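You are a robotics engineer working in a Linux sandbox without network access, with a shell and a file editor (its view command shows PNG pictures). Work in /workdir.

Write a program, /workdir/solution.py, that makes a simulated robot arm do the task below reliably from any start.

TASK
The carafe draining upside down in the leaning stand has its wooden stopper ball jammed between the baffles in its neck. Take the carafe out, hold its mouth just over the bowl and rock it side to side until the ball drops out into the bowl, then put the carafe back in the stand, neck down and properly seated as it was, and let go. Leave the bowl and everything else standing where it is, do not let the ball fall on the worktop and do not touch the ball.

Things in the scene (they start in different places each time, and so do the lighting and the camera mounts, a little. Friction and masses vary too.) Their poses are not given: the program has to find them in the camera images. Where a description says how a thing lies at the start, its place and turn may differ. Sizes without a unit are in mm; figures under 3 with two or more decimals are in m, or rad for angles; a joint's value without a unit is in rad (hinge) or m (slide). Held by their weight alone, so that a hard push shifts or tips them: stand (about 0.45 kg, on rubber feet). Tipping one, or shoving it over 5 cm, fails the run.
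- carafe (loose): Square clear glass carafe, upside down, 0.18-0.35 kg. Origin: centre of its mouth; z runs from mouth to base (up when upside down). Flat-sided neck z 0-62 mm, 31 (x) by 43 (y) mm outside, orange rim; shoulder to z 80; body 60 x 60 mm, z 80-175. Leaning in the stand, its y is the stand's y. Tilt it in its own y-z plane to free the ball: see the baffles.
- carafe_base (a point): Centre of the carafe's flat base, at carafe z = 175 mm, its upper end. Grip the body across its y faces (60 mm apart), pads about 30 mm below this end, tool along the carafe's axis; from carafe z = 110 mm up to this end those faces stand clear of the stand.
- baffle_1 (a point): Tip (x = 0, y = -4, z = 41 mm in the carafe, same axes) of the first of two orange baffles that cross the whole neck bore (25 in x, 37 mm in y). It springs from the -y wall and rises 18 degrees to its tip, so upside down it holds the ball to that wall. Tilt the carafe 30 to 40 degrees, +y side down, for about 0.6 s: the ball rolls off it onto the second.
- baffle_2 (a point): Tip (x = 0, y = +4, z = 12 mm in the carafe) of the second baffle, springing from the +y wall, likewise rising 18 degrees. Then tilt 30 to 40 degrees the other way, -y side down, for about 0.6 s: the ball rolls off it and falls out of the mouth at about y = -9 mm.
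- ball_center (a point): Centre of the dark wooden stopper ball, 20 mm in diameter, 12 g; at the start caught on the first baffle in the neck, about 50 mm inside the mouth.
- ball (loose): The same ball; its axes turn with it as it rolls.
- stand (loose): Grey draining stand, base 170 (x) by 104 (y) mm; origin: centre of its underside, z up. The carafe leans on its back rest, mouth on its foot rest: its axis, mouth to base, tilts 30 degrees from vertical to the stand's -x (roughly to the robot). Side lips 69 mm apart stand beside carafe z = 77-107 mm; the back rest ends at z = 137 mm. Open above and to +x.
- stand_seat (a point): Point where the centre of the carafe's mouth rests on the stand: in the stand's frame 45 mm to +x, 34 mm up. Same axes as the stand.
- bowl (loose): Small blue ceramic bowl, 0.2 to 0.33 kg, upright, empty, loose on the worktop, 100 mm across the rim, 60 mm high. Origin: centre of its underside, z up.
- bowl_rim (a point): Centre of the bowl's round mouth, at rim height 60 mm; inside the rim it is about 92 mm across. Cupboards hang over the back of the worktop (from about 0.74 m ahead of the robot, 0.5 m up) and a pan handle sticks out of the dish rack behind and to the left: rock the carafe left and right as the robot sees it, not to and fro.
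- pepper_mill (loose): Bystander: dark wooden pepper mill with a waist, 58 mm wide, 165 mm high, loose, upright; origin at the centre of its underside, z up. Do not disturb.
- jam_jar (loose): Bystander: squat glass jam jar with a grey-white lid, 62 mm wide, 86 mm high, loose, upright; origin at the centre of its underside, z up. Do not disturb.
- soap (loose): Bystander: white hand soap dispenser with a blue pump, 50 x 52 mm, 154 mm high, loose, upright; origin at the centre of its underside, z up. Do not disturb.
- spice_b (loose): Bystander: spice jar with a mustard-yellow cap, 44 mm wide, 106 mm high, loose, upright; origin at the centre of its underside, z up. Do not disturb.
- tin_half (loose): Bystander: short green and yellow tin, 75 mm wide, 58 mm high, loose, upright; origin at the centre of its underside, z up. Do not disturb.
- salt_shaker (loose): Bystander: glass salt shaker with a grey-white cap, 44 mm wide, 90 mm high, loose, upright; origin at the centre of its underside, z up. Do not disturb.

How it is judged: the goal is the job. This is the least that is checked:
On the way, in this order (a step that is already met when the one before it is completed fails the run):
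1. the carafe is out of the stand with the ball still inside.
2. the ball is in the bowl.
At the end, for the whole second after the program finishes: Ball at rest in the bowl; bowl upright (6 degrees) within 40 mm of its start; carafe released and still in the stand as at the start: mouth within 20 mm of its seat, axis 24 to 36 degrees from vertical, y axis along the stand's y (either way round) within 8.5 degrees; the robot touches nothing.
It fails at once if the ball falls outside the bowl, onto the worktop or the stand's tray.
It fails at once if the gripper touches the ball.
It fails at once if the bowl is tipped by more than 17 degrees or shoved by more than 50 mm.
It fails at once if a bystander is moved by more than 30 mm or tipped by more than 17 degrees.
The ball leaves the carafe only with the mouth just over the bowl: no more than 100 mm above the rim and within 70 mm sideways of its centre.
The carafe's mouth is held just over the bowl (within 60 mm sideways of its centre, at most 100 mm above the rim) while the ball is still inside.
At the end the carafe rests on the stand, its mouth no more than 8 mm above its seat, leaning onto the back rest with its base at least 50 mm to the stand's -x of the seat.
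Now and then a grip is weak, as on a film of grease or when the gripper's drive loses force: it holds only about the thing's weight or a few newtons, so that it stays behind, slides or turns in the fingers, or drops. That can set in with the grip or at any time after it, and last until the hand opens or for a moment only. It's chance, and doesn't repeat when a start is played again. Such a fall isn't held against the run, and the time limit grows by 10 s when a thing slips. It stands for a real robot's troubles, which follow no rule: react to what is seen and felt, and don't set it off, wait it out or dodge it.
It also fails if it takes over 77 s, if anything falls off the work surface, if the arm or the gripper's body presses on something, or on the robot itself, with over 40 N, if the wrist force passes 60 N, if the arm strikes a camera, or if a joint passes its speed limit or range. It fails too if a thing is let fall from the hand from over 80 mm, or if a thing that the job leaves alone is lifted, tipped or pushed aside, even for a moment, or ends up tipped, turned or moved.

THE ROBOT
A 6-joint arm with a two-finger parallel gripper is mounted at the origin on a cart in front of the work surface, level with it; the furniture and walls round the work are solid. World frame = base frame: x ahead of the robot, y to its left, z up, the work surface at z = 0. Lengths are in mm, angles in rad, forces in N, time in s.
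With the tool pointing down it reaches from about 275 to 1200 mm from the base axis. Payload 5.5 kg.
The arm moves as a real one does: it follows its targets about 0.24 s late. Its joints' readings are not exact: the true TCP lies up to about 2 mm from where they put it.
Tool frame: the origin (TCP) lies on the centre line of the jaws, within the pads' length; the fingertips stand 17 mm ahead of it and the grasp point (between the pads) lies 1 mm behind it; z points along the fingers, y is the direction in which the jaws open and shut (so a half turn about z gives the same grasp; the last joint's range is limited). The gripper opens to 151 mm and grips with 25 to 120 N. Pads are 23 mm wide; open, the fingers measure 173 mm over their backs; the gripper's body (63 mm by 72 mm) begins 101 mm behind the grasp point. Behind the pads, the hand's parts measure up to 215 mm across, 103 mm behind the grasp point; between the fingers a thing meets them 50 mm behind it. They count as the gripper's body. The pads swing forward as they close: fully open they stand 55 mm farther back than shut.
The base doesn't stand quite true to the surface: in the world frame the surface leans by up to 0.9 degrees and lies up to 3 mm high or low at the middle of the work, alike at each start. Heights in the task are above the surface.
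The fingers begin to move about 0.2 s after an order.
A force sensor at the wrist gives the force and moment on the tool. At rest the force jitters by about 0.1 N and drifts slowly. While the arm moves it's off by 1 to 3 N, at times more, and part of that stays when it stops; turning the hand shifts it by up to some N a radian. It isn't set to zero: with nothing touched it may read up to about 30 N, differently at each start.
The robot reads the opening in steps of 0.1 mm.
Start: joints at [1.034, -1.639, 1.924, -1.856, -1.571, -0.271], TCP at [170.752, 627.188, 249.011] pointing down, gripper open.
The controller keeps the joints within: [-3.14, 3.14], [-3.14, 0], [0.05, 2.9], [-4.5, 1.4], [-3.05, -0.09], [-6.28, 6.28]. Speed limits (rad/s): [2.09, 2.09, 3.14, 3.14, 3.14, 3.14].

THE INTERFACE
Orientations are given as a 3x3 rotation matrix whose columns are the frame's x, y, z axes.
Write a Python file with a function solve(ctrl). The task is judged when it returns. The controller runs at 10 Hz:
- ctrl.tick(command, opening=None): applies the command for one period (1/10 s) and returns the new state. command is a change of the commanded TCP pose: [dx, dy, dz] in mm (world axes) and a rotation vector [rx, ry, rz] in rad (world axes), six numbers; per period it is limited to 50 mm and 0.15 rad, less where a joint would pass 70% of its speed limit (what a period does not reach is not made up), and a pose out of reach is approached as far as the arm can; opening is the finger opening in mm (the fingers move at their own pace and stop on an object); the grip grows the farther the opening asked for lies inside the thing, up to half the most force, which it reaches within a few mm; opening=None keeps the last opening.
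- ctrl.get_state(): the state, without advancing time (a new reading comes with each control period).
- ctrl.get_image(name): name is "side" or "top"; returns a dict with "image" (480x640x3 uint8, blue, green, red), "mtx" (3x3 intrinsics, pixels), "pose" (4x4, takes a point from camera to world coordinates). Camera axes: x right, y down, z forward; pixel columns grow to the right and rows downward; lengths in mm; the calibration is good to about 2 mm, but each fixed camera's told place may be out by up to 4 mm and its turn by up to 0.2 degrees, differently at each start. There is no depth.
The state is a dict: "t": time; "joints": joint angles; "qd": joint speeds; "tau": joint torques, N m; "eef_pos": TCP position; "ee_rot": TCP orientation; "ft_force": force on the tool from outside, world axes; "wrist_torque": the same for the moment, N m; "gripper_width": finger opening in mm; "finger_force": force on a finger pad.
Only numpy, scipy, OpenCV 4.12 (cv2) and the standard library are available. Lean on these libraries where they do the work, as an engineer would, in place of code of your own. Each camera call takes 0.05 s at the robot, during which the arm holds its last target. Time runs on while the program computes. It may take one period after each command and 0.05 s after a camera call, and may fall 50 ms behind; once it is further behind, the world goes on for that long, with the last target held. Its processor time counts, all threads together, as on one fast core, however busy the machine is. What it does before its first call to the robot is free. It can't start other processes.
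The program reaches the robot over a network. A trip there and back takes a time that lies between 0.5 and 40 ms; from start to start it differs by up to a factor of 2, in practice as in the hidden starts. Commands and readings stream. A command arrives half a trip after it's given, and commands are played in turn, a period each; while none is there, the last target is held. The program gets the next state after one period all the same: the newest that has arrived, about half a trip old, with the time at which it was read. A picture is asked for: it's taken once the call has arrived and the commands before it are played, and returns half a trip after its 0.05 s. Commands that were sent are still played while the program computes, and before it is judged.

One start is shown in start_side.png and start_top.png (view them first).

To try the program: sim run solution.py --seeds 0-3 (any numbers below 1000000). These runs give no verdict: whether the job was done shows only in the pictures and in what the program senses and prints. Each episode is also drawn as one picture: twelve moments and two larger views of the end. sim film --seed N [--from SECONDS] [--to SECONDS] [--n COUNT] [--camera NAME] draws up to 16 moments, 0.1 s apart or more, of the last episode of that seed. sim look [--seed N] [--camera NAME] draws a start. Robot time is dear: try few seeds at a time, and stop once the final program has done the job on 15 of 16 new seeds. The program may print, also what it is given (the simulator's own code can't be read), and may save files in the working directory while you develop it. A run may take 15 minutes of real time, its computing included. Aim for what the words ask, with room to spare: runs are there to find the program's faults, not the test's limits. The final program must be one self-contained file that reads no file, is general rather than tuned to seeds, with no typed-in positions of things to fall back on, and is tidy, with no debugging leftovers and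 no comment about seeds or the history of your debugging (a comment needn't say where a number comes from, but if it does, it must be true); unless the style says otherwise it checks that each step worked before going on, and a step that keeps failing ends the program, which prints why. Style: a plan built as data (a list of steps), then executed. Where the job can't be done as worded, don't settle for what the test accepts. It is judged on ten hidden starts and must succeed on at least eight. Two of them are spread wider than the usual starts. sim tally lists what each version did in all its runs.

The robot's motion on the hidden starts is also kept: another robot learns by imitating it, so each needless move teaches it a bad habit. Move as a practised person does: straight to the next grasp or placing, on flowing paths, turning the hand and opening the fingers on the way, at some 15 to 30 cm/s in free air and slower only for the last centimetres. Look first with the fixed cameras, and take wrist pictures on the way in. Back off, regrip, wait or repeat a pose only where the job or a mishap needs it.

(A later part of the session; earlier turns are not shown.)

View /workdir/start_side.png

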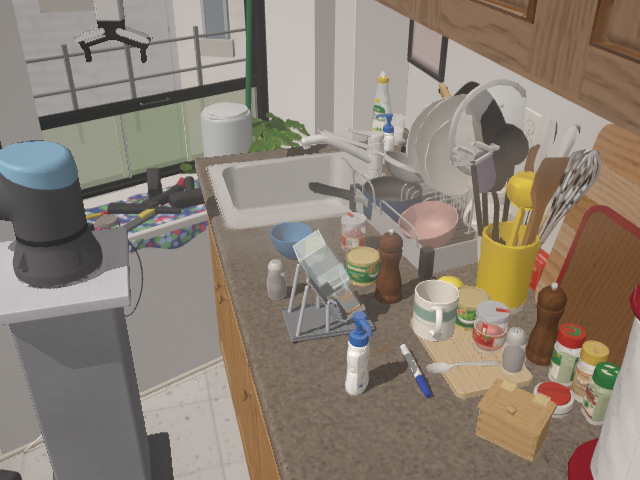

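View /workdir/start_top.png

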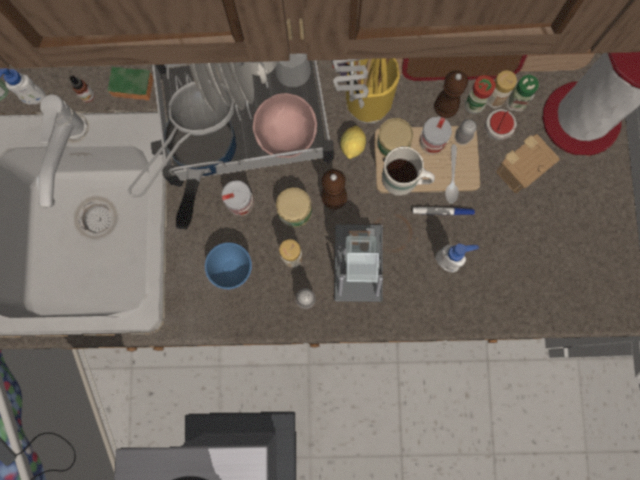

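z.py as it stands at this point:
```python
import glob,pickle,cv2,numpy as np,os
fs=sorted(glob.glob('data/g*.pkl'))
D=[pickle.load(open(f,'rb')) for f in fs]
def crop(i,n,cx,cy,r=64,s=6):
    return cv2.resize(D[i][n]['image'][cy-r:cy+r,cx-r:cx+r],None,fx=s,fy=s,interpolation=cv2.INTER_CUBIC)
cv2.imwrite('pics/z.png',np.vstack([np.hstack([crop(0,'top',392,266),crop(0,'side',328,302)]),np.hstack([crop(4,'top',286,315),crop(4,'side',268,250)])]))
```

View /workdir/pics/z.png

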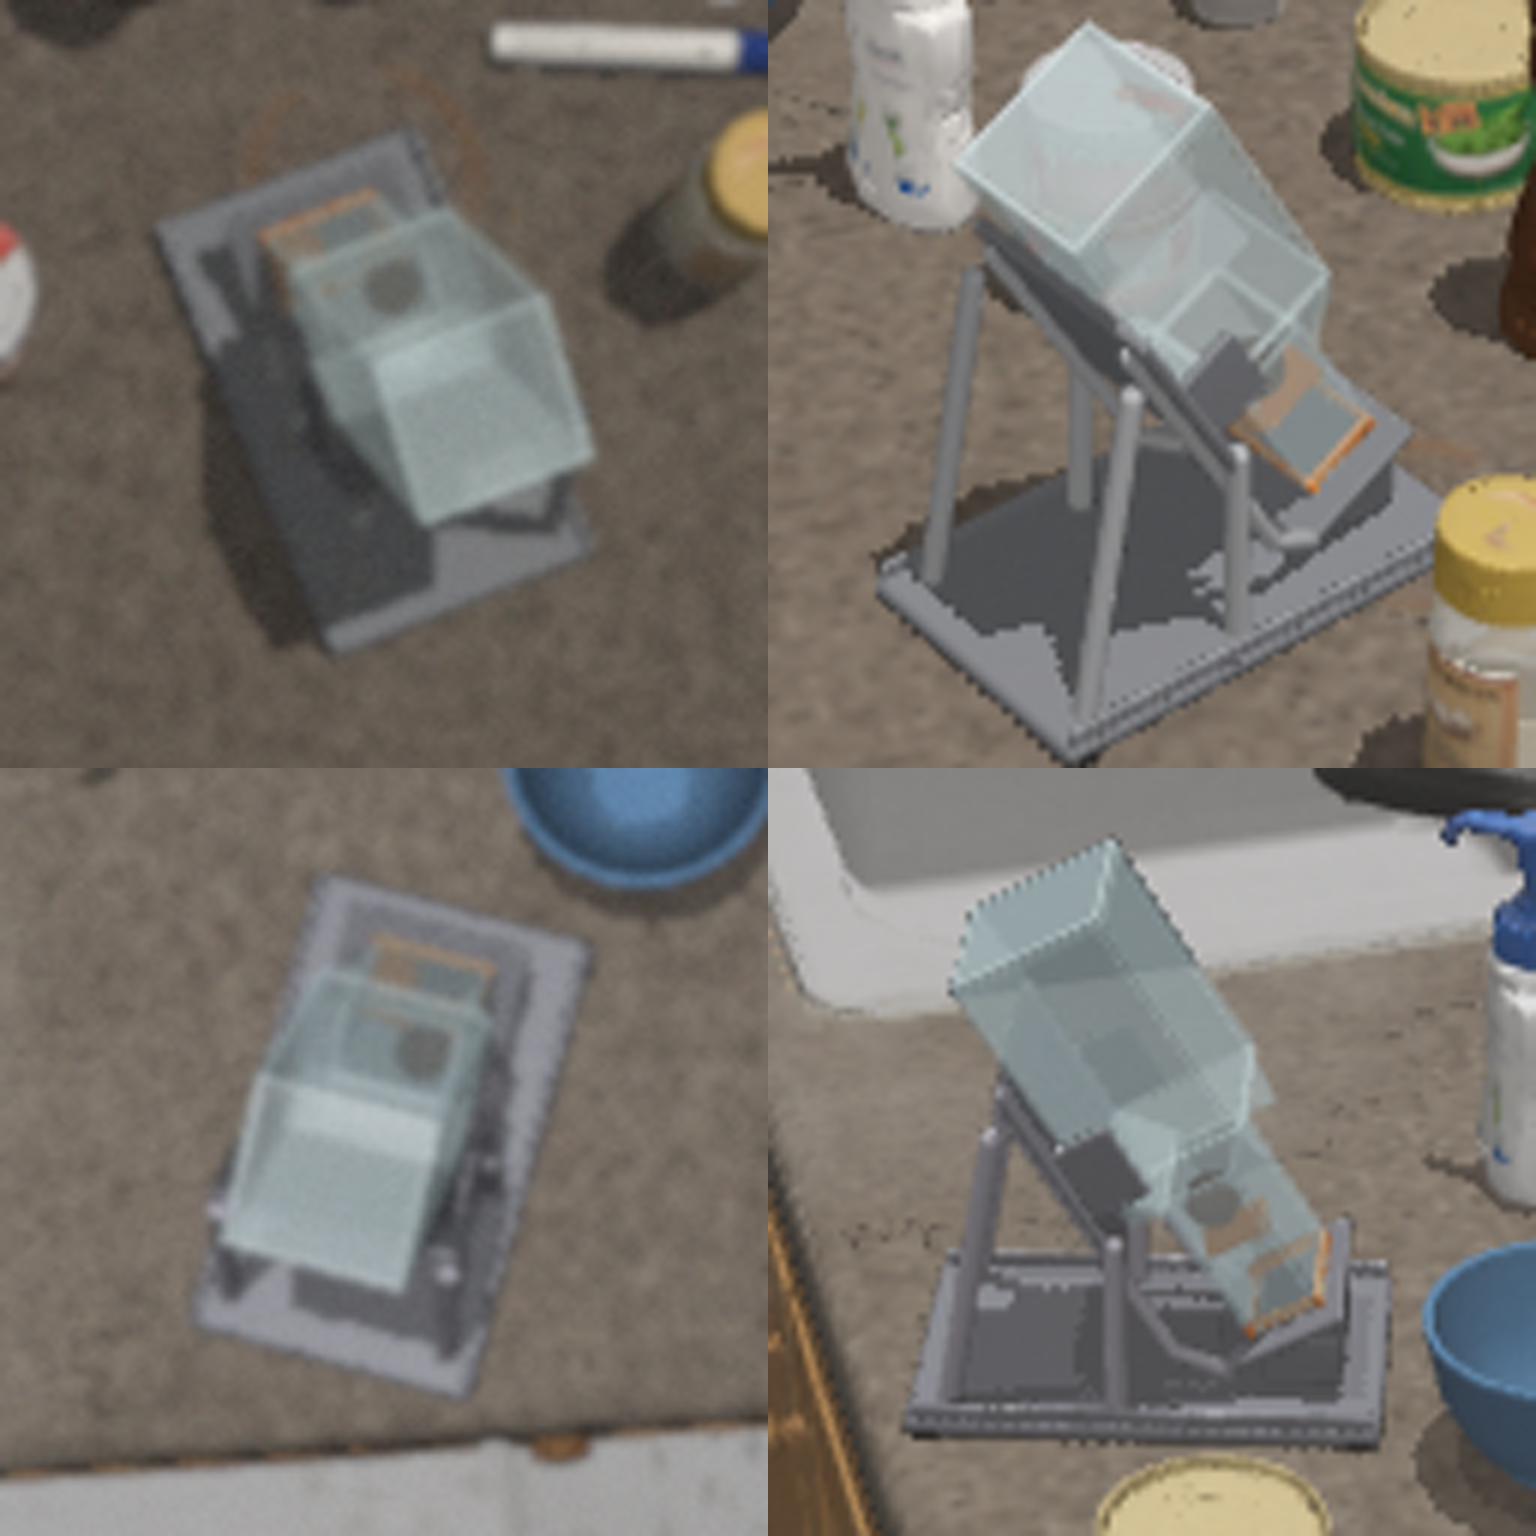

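```bash
cd /workdir; cat > z.py <<'E'
import glob,pickle,cv2,numpy as np,os
fs=sorted(glob.glob('data/g*.pkl'))
D=[pickle.load(open(f,'rb')) for f in fs]
for n,(x0,x1,y0,y1) in (('top',(150,500,130,350)),('side',(180,480,170,420))):
    ims=[]
    for i in range(24):
        f=cv2.GaussianBlur(D[i][n]['image'].astype(np.float32),(0,0),.8)[y0:y1,x0:x1]
        b,g,r=cv2.split(f)
        im=np.dstack([(b-g)*6,(g-r)*8+40,(r-g)/(r+g+10)*800]).clip(0,255).astype(np.uint8)
        cv2.putText(im,str(i),(5,20),0,.7,(0,255,255),2); ims.append(im)
    cv2.imwrite(f'pics/c_{n}.png',np.vstack([np.hstack(ims[j:j+4]) for j in range(0,24,4)]))
# UR10e check
def fk(q):
    d=[180.7,0,0,174.15,119.85,116.55];a=[0,-612.7,-571.55,0,0,0];al=[np.pi/2,0,0,np.pi/2,-np.pi/2,0]
    T=np.diag([-1.,-1,1,1])
    for i in range(6):
        c,s=np.cos(q[i]),np.sin(q[i]);ca,sa=np.cos(al[i]),np.sin(al[i])
        T=T@np.array([[c,-s*ca,s*sa,a[i]*c],[s,c*ca,-c*sa,a[i]*s],[0,sa,ca,d[i]],[0,0,0,1]]);print(T[:3,3])
    return T
print(fk(D[0]['s']['joints']))
E
python3 z.py
```

View /workdir/pics/c_top.png

View /workdir/pics/c_side.png

```text
[  0.    0.  180.7]
[-21.25771933 -35.72244284 791.98823516]
[259.19169625 435.55756895 631.01408108]
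[109.53545739 524.61503729 631.01408108]
[170.82479176 627.6084351  631.0145853 ]
[170.82500652 627.60887789 514.4645853 ]
[[ 9.64882605e-01 -2.62681478e-01  1.84269550e-06  1.70825007e+02]
 [-2.62681478e-01 -9.64882605e-01  3.79907596e-06  6.27608878e+02]
 [ 7.80037945e-07 -4.14970429e-06 -1.00000000e+00  5.14464585e+02]
 [ 0.00000000e+00  0.00000000e+00  0.00000000e+00  1.00000000e+00]]
```

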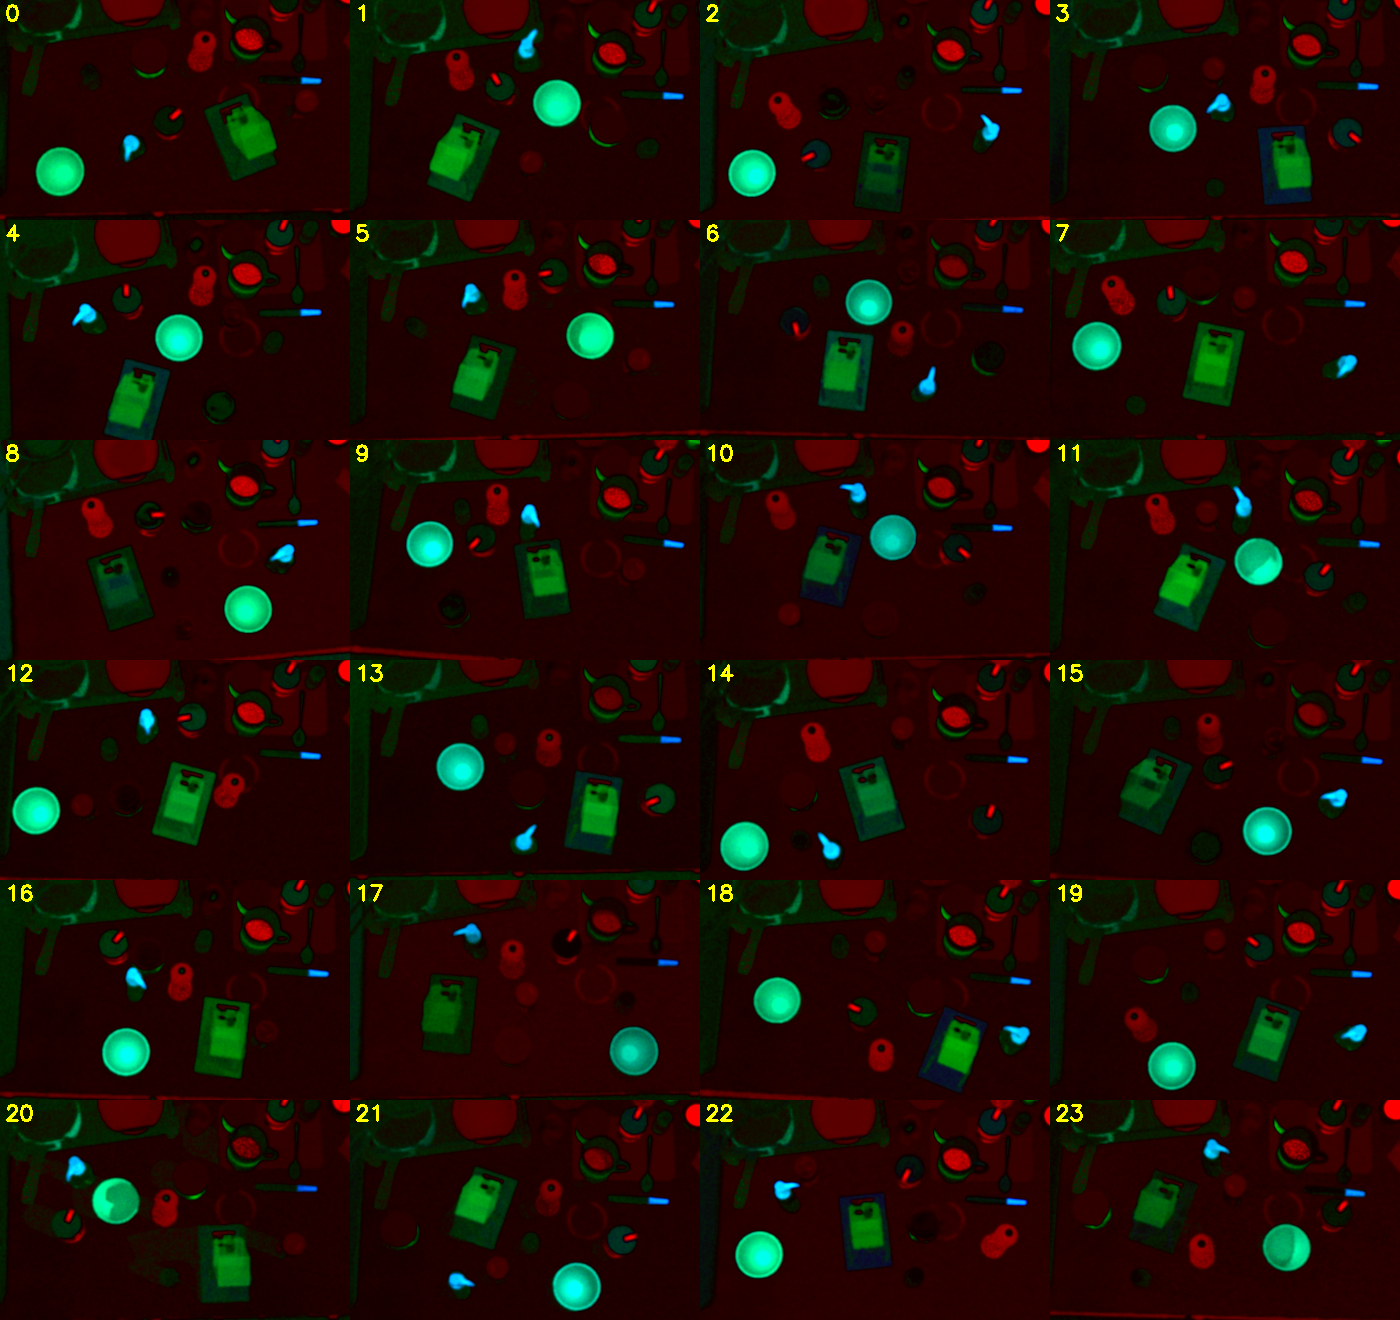

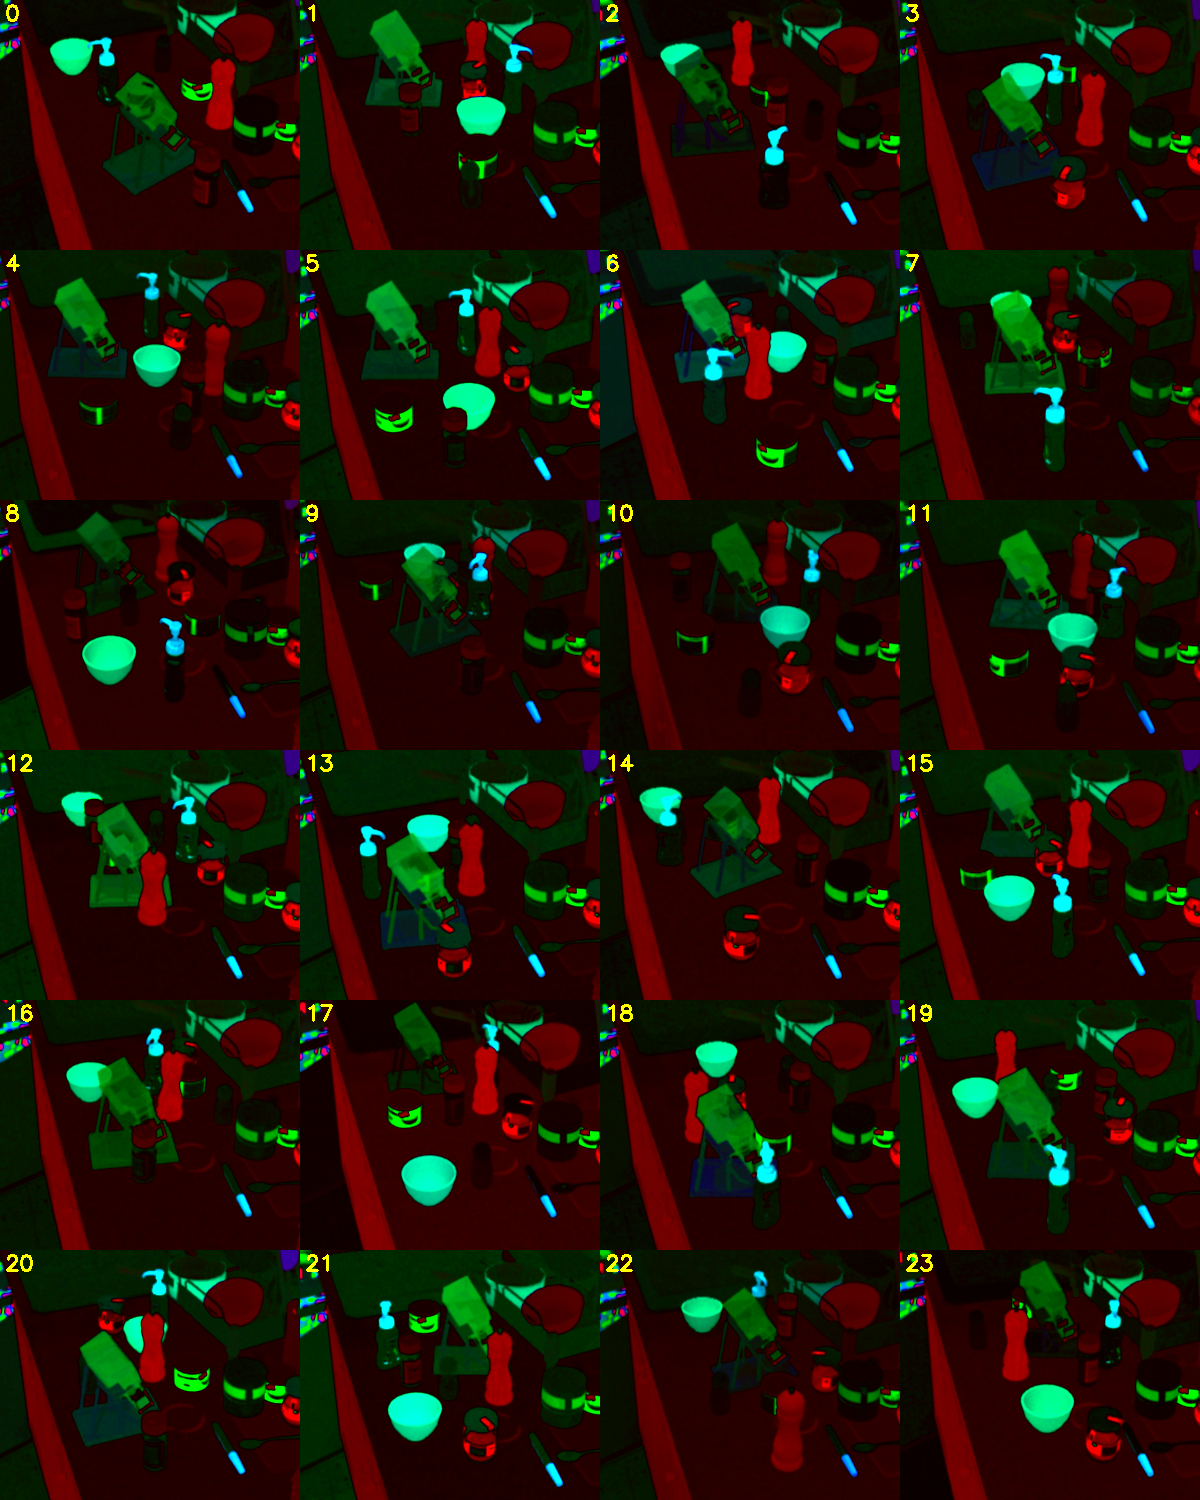

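```bash
cd /workdir; cat > per.py <<'E'
import cv2
import numpy as np
from scipy.optimize import differential_evolution
from scipy.spatial.transform import Rotation as Rot
cv2.setNumThreads(1)
LEAN=np.radians(30)
SEAT=np.array([45.,0,34])
def frame(pos=(0,0,0),yaw=0.,pitch=0.,roll=0.):
    pos=np.asarray(pos,float)
    ang=np.stack(np.broadcast_arrays(yaw,pitch,roll),-1)
    R=Rot.from_euler('ZYX',ang).as_matrix()
    T=np.zeros(np.broadcast_shapes(pos.shape[:-1],R.shape[:-2])+(4,4))
    T[...,:3,:3]=R;T[...,:3,3]=pos;T[...,3,3]=1
    return T
def apply(T,pts):
    return pts@np.swapaxes(T[...,:3,:3],-1,-2)+T[...,None,:3,3]
SEATED=frame(SEAT,pitch=-LEAN)
def sample(img,uv):
    m=uv.reshape(-1,uv.shape[-2],2).astype(np.float32)
    out=cv2.remap(img,m,None,cv2.INTER_LINEAR)
    return out.reshape(uv.shape[:-1]+img.shape[2:])
def blur(a,s): return cv2.GaussianBlur(a,(0,0),s)
class View:
    def __init__(s,shot):
        s.bgr=shot['image'].astype(np.float32)
        s.K=np.asarray(shot['mtx']);s.pose=np.asarray(shot['pose'])
        s.eye=s.pose[:3,3]
        s.P=s.K@np.linalg.inv(s.pose)[:3]
        b,g,r=cv2.split(s.bgr)
        s.grey=(b+g+r)/3
        s.cyan=(0.7*g+0.3*b-r)/(s.grey+30)*150
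    def project(s,pts,T=np.eye(4)):
        h=apply(s.P@T,pts)
        return h[...,:2]/h[...,2:]
    def ray(s,uv):
        d=s.pose[:3,:3]@np.linalg.solve(s.K,[*uv,1]);return d/np.linalg.norm(d)
    def at_height(s,uv,z):
        d=s.ray(uv);return s.eye+d*(z-s.eye[2])/d[2]
    def slopes(s,sig):
        ch=[blur(np.log(s.grey+20),sig)*60*sig**.5,blur(s.cyan,sig)*sig**.5]
        return cv2.merge([cv2.Sobel(c,-1,i,1-i,scale=1/8) for c in ch for i in(1,0)])
def box_edges(hx,hy,z0,z1,ends=(0,1)):
    ex,ey,ez=np.eye(3);E=[]
    for a in(-1,1):
        for b in(-1,1):
            E.append(([a*hx,b*hy,z0],[a*hx,b*hy,z1],a*ex,b*ey))
        for e in ends:
            z,n=((z0,-ez),(z1,ez))[e]
            E.append(([a*hx,-hy,z],[a*hx,hy,z],a*ex,n))
            E.append(([-hx,a*hy,z],[hx,a*hy,z],a*ey,n))
    return E
CARAFE=box_edges(30,30,80,175)+box_edges(15.5,21.5,0,62,ends=())
RIM=np.array([[*(a+(b-a)*t),1.5] for a,b in zip(*(lambda c:(c,np.roll(c,1,0)))(np.array([[14,20],[14,-20],[-14,-20],[-14,20.]]))) for t in np.linspace(.1,.9,5)])
TRAY=box_edges(85,52,3,10)
class Outline:
    def __init__(s,view,edges,T,sig,step=8,inner=1.):
        s.view=view;s.g=view.slopes(sig)
        eye=apply(np.linalg.inv(T),view.eye[None])[0]
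        P=[];N=[];S=[]
        for a,b,n1,n2 in edges:
            a,b=np.array(a,float),np.array(b,float)
            f1,f2=n1@(eye-a)>0,n2@(eye-a)>0
            if not(f1 or f2) or (f1 and f2 and not inner):continue
            k=int(np.linalg.norm(b-a)/step)
            ua,ub,ui=view.project(np.array([a,b,a-n1-n2]),T)
            n=np.array([ub[1]-ua[1],ua[0]-ub[0]]);n/=np.linalg.norm(n)
            n*=np.sign(n@(ui-ua))
            for t in (np.arange(k)+.5)/k:
                P.append(a+(b-a)*t);N.append(n);S.append(f1!=f2)
        s.P=np.array(P);s.N=np.array(N,np.float32);s.S=np.array(S,np.float32)
    def score(s,T):
        g=sample(s.g,s.view.project(s.P,T))
        l=g[...,0]*s.N[:,0]+g[...,1]*s.N[:,1]
        c=g[...,2]*s.N[:,0]+g[...,3]*s.N[:,1]
        l=np.abs(l)
        return (l/(l+4)+s.S*c/(np.abs(c)+4)).sum(-1)
def maximise(f,x0,span,iters=25):
    x0,span=np.array(x0,float),np.array(span,float)
    r=differential_evolution(lambda x:-f(x.T),list(zip(x0-span,x0+span)),x0=x0,vectorized=True,updating='deferred',maxiter=iters,popsize=12,tol=0,polish=False,seed=0)
    return r.x,-r.fun
def stand_candidates(top):
    xs,ys=np.arange(250,850,4.),np.arange(-800,350,4.)
    G=np.stack(np.meshgrid(xs,ys,[10.],indexing='ij'),-1)[:,:,0]
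    uv=top.project(G)
    m=sample(blur(top.cyan,1),uv)
    cen=top.project(np.array([[500,-250,0.]]))[0]
    gain=sample(top.bgr,uv); 
    blue=(gain[...,0]-gain[...,2])/(gain.sum(-1)+30)>.13
    bg=np.percentile(m[(G[...,0]>380)&(G[...,0]<700)&(G[...,1]<0)&(G[...,1]>-600)],40)
    m=np.clip((m-bg)/14,0,1.5)*~blue
    k=np.arange(-30,31)*4.
    X,Y=np.meshgrid(k,k,indexing='ij')
    yaws=np.radians(np.arange(-60,61,6));S=[]
    for y in yaws:
        u,v=np.abs(X*np.cos(y)+Y*np.sin(y)),np.abs(-X*np.sin(y)+Y*np.cos(y))
        d=np.maximum(u-85,v-52)
        i,o=d<0,(d>2)&(d<20)
        S.append(cv2.filter2D(m.astype(np.float32),-1,(i/i.sum()-o/o.sum()).astype(np.float32)))
    S=np.array(S);B=S.max(0);out=[]
    for _ in range(3):
        i,j=np.unravel_index(B.argmax(),B.shape)
        out.append((xs[i],ys[j],yaws[S[:,i,j].argmax()],B[i,j]))
        B[max(i-20,0):i+20,max(j-20,0):j+20]=-1
    return out
def stand_pose(p): return frame(np.stack([p[...,0],p[...,1],0*p[...,0]],-1),p[...,2])
def fit_view(v,p,spans):
    for sig,span in spans:
        T=stand_pose(p)
        a=Outline(v,CARAFE,T@SEATED,sig);b=Outline(v,TRAY,T,sig,inner=0)
        def f(x):
            T=stand_pose(x);return a.score(T@SEATED)+b.score(T)
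        p,sc=maximise(f,p,span,15)
    return p,sc/(len(a.P)+len(b.P))
E
cat > t1.py <<'E'
from per import *
import glob,pickle,time
np.set_printoptions(precision=2,suppress=True,linewidth=200)
D=[pickle.load(open(f,'rb')) for f in sorted(glob.glob('data/g*.pkl'))]
ims=[];dd=[]
def draw(v,T,S):
    c=v.project(np.array([[0,0,70.]]),S)[0].astype(int)-60
    im=cv2.resize(v.bgr[c[1]:c[1]+120,c[0]:c[0]+120].astype(np.uint8),None,fx=3,fy=3,interpolation=cv2.INTER_CUBIC)
    for E,TT in((CARAFE,T),(TRAY,S)):
      for u in v.project(Outline(v,E,TT,1,inner=E is CARAFE).P,TT): cv2.circle(im,tuple(np.round((u-c+.5)*3-.5).astype(int)),1,(0,0,255),-1)
    return im
for i,d in enumerate(D):
    t=time.process_time()
    top,side=View(d['top']),View(d['side'])
    c=stand_candidates(top);t1=time.process_time()
    p,s=fit_view(top,np.array(c[0][:3]),[(2,(16,16,.2)),(.7,(4,4,.05))])
    q,s2=fit_view(side,p,[(2,(14,22,.05)),(.7,(4,5,.05))])
    dd.append(q-p)
    print(i,np.array(c)[:,3],np.array(c[0][:3])-p,p,(q-p)*[1,1,57.3],np.array([s,s2,t1-t,time.process_time()-t]))
    ims+=[draw(top,stand_pose(p)@SEATED,stand_pose(p)),draw(side,stand_pose(q)@SEATED,stand_pose(q))]
print(np.mean(dd,0),np.std(dd,0))
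for k in(0,1):cv2.imwrite(f'pics/f{k}.png',np.vstack([np.hstack(ims[j:j+6]) for j in range(24*k,24*k+24,6)]))
E
OMP_NUM_THREADS=1 python3 t1.py
```

View /workdir/pics/f0.png

```text
0 [1.   0.36 0.31] [-2.2  -5.33  0.06] [ 520.2  -434.67    0.36] [ 5.56 -7.16  1.02] [0.71 0.62 0.43 1.29]
1 [1.07 0.36 0.33] [-2.98  1.68 -0.04] [ 512.98 -141.68   -0.38] [-4.02 -0.07  1.83] [0.66 0.63 0.28 0.46]
2 [1.05 0.5  0.41] [ 0.87  1.94 -0.04] [ 469.13 -301.94   -0.17] [2.07 4.63 0.09] [0.66 0.57 0.36 1.29]
3 [1.03 0.33 0.32] [-2.47 -1.91  0.04] [ 472.47 -414.09    0.07] [ 3.56 -2.28  0.18] [0.73 0.63 0.21 0.76]
4 [1.14 0.41 0.38] [-3.22 -0.76  0.01] [ 469.22 -207.24   -0.33] [ 4.91 -1.53 -0.07] [0.69 0.63 0.39 1.02]
5 [1.06 0.37 0.36] [-1.65  3.3   0.01] [ 495.65 -191.3    -0.33] [-0.2   6.77  0.67] [0.69 0.69 0.19 0.94]
6 [1.11 0.35 0.29] [-3.32  0.51 -0.  ] [ 501.32 -232.51   -0.1 ] [5.53 6.92 1.49] [0.63 0.67 0.22 0.82]
7 [1.21 0.4  0.33] [ 1.04 -0.14 -0.  ] [ 516.96 -287.86   -0.21] [-1.88  2.52 -0.08] [0.62 0.6  0.27 0.89]
8 [1.24 0.62 0.48] [-2.42 -0.43 -0.02] [ 536.42 -171.57    0.23] [ 4.68 -8.2  -0.4 ] [0.67 0.52 0.29 0.98]
9 [1.03 0.45 0.39] [-2.71 -0.15 -0.01] [ 548.71 -311.85    0.22] [-7.39 -0.04 -0.16] [0.72 0.5  0.48 1.82]
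10 [0.93 0.37 0.32] [-0.96  3.2  -0.03] [ 566.96 -211.2    -0.28] [2.48 7.43 3.32] [0.65 0.47 0.45 1.77]
11 [1.09 0.35 0.32] [-0.15  1.22 -0.04] [ 538.15 -209.22   -0.38] [8.33 8.92 1.52] [0.69 0.56 0.62 1.55]
12 [1.19 0.33 0.32] [-1.3   0.42  0.05] [ 531.3  -316.42   -0.26] [-3.28 -3.53 -1.2 ] [0.62 0.63 0.61 1.38]
13 [1.01 0.31 0.29] [-4.52  2.28 -0.02] [ 490.52 -426.28   -0.19] [-1.25  0.63 -0.77] [0.7  0.55 0.69 2.1 ]
14 [1.17 0.37 0.36] [-2.94 -1.99  0.01] [ 556.94 -274.01    0.3 ] [ 1.42 -9.4  -1.18] [0.64 0.67 1.05 2.6 ]
15 [0.83 0.48 0.33] [-0.39  5.19  0.04] [ 550.39 -129.19   -0.36] [ 1.71 -1.91 -0.04] [0.6  0.58 0.83 1.52]
16 [1.18 0.38 0.38] [-2.6  -0.15  0.02] [ 492.6  -391.85   -0.13] [ 3.63 -1.79  0.69] [0.67 0.54 0.37 1.8 ]
17 [1.05 0.6  0.49] [-3.55  1.08 -0.  ] [ 537.55 -121.08   -0.1 ] [ 1.69 -6.28  0.44] [0.63 0.47 0.84 1.91]
18 [1.07 0.37 0.31] [-3.62  2.08  0.01] [ 481.62 -450.08   -0.32] [-1.43 -3.11  0.22] [0.67 0.64 0.65 2.46]
19 [1.03 0.34 0.32] [-3.6  -0.25  0.03] [ 501.6  -379.75   -0.34] [ 0.15 -6.   -1.68] [0.67 0.63 0.76 2.43]
20 [0.93 0.33 0.29] [-2.62 -2.81 -0.04] [ 480.62 -413.19    0.04] [1.17 0.86 0.48] [0.65 0.69 0.88 2.41]
21 [0.99 0.3  0.28] [-1.61  5.62  0.01] [ 631.61 -205.62   -0.32] [ -8.7  -12.85   0.29] [0.64 0.62 0.24 1.81]
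22 [1.12 0.45 0.38] [-3.06  0.81 -0.02] [ 573.06 -264.81    0.12] [ 2.96  4.73 -1.34] [0.69 0.45 0.85 2.33]
23 [0.89 0.32 0.31] [-2.49  2.51  0.01] [ 592.49 -174.51   -0.32] [-0.37  3.91  3.2 ] [0.65 0.55 0.7  1.94]
[ 0.89 -0.7   0.01] [3.96 5.65 0.02]
```

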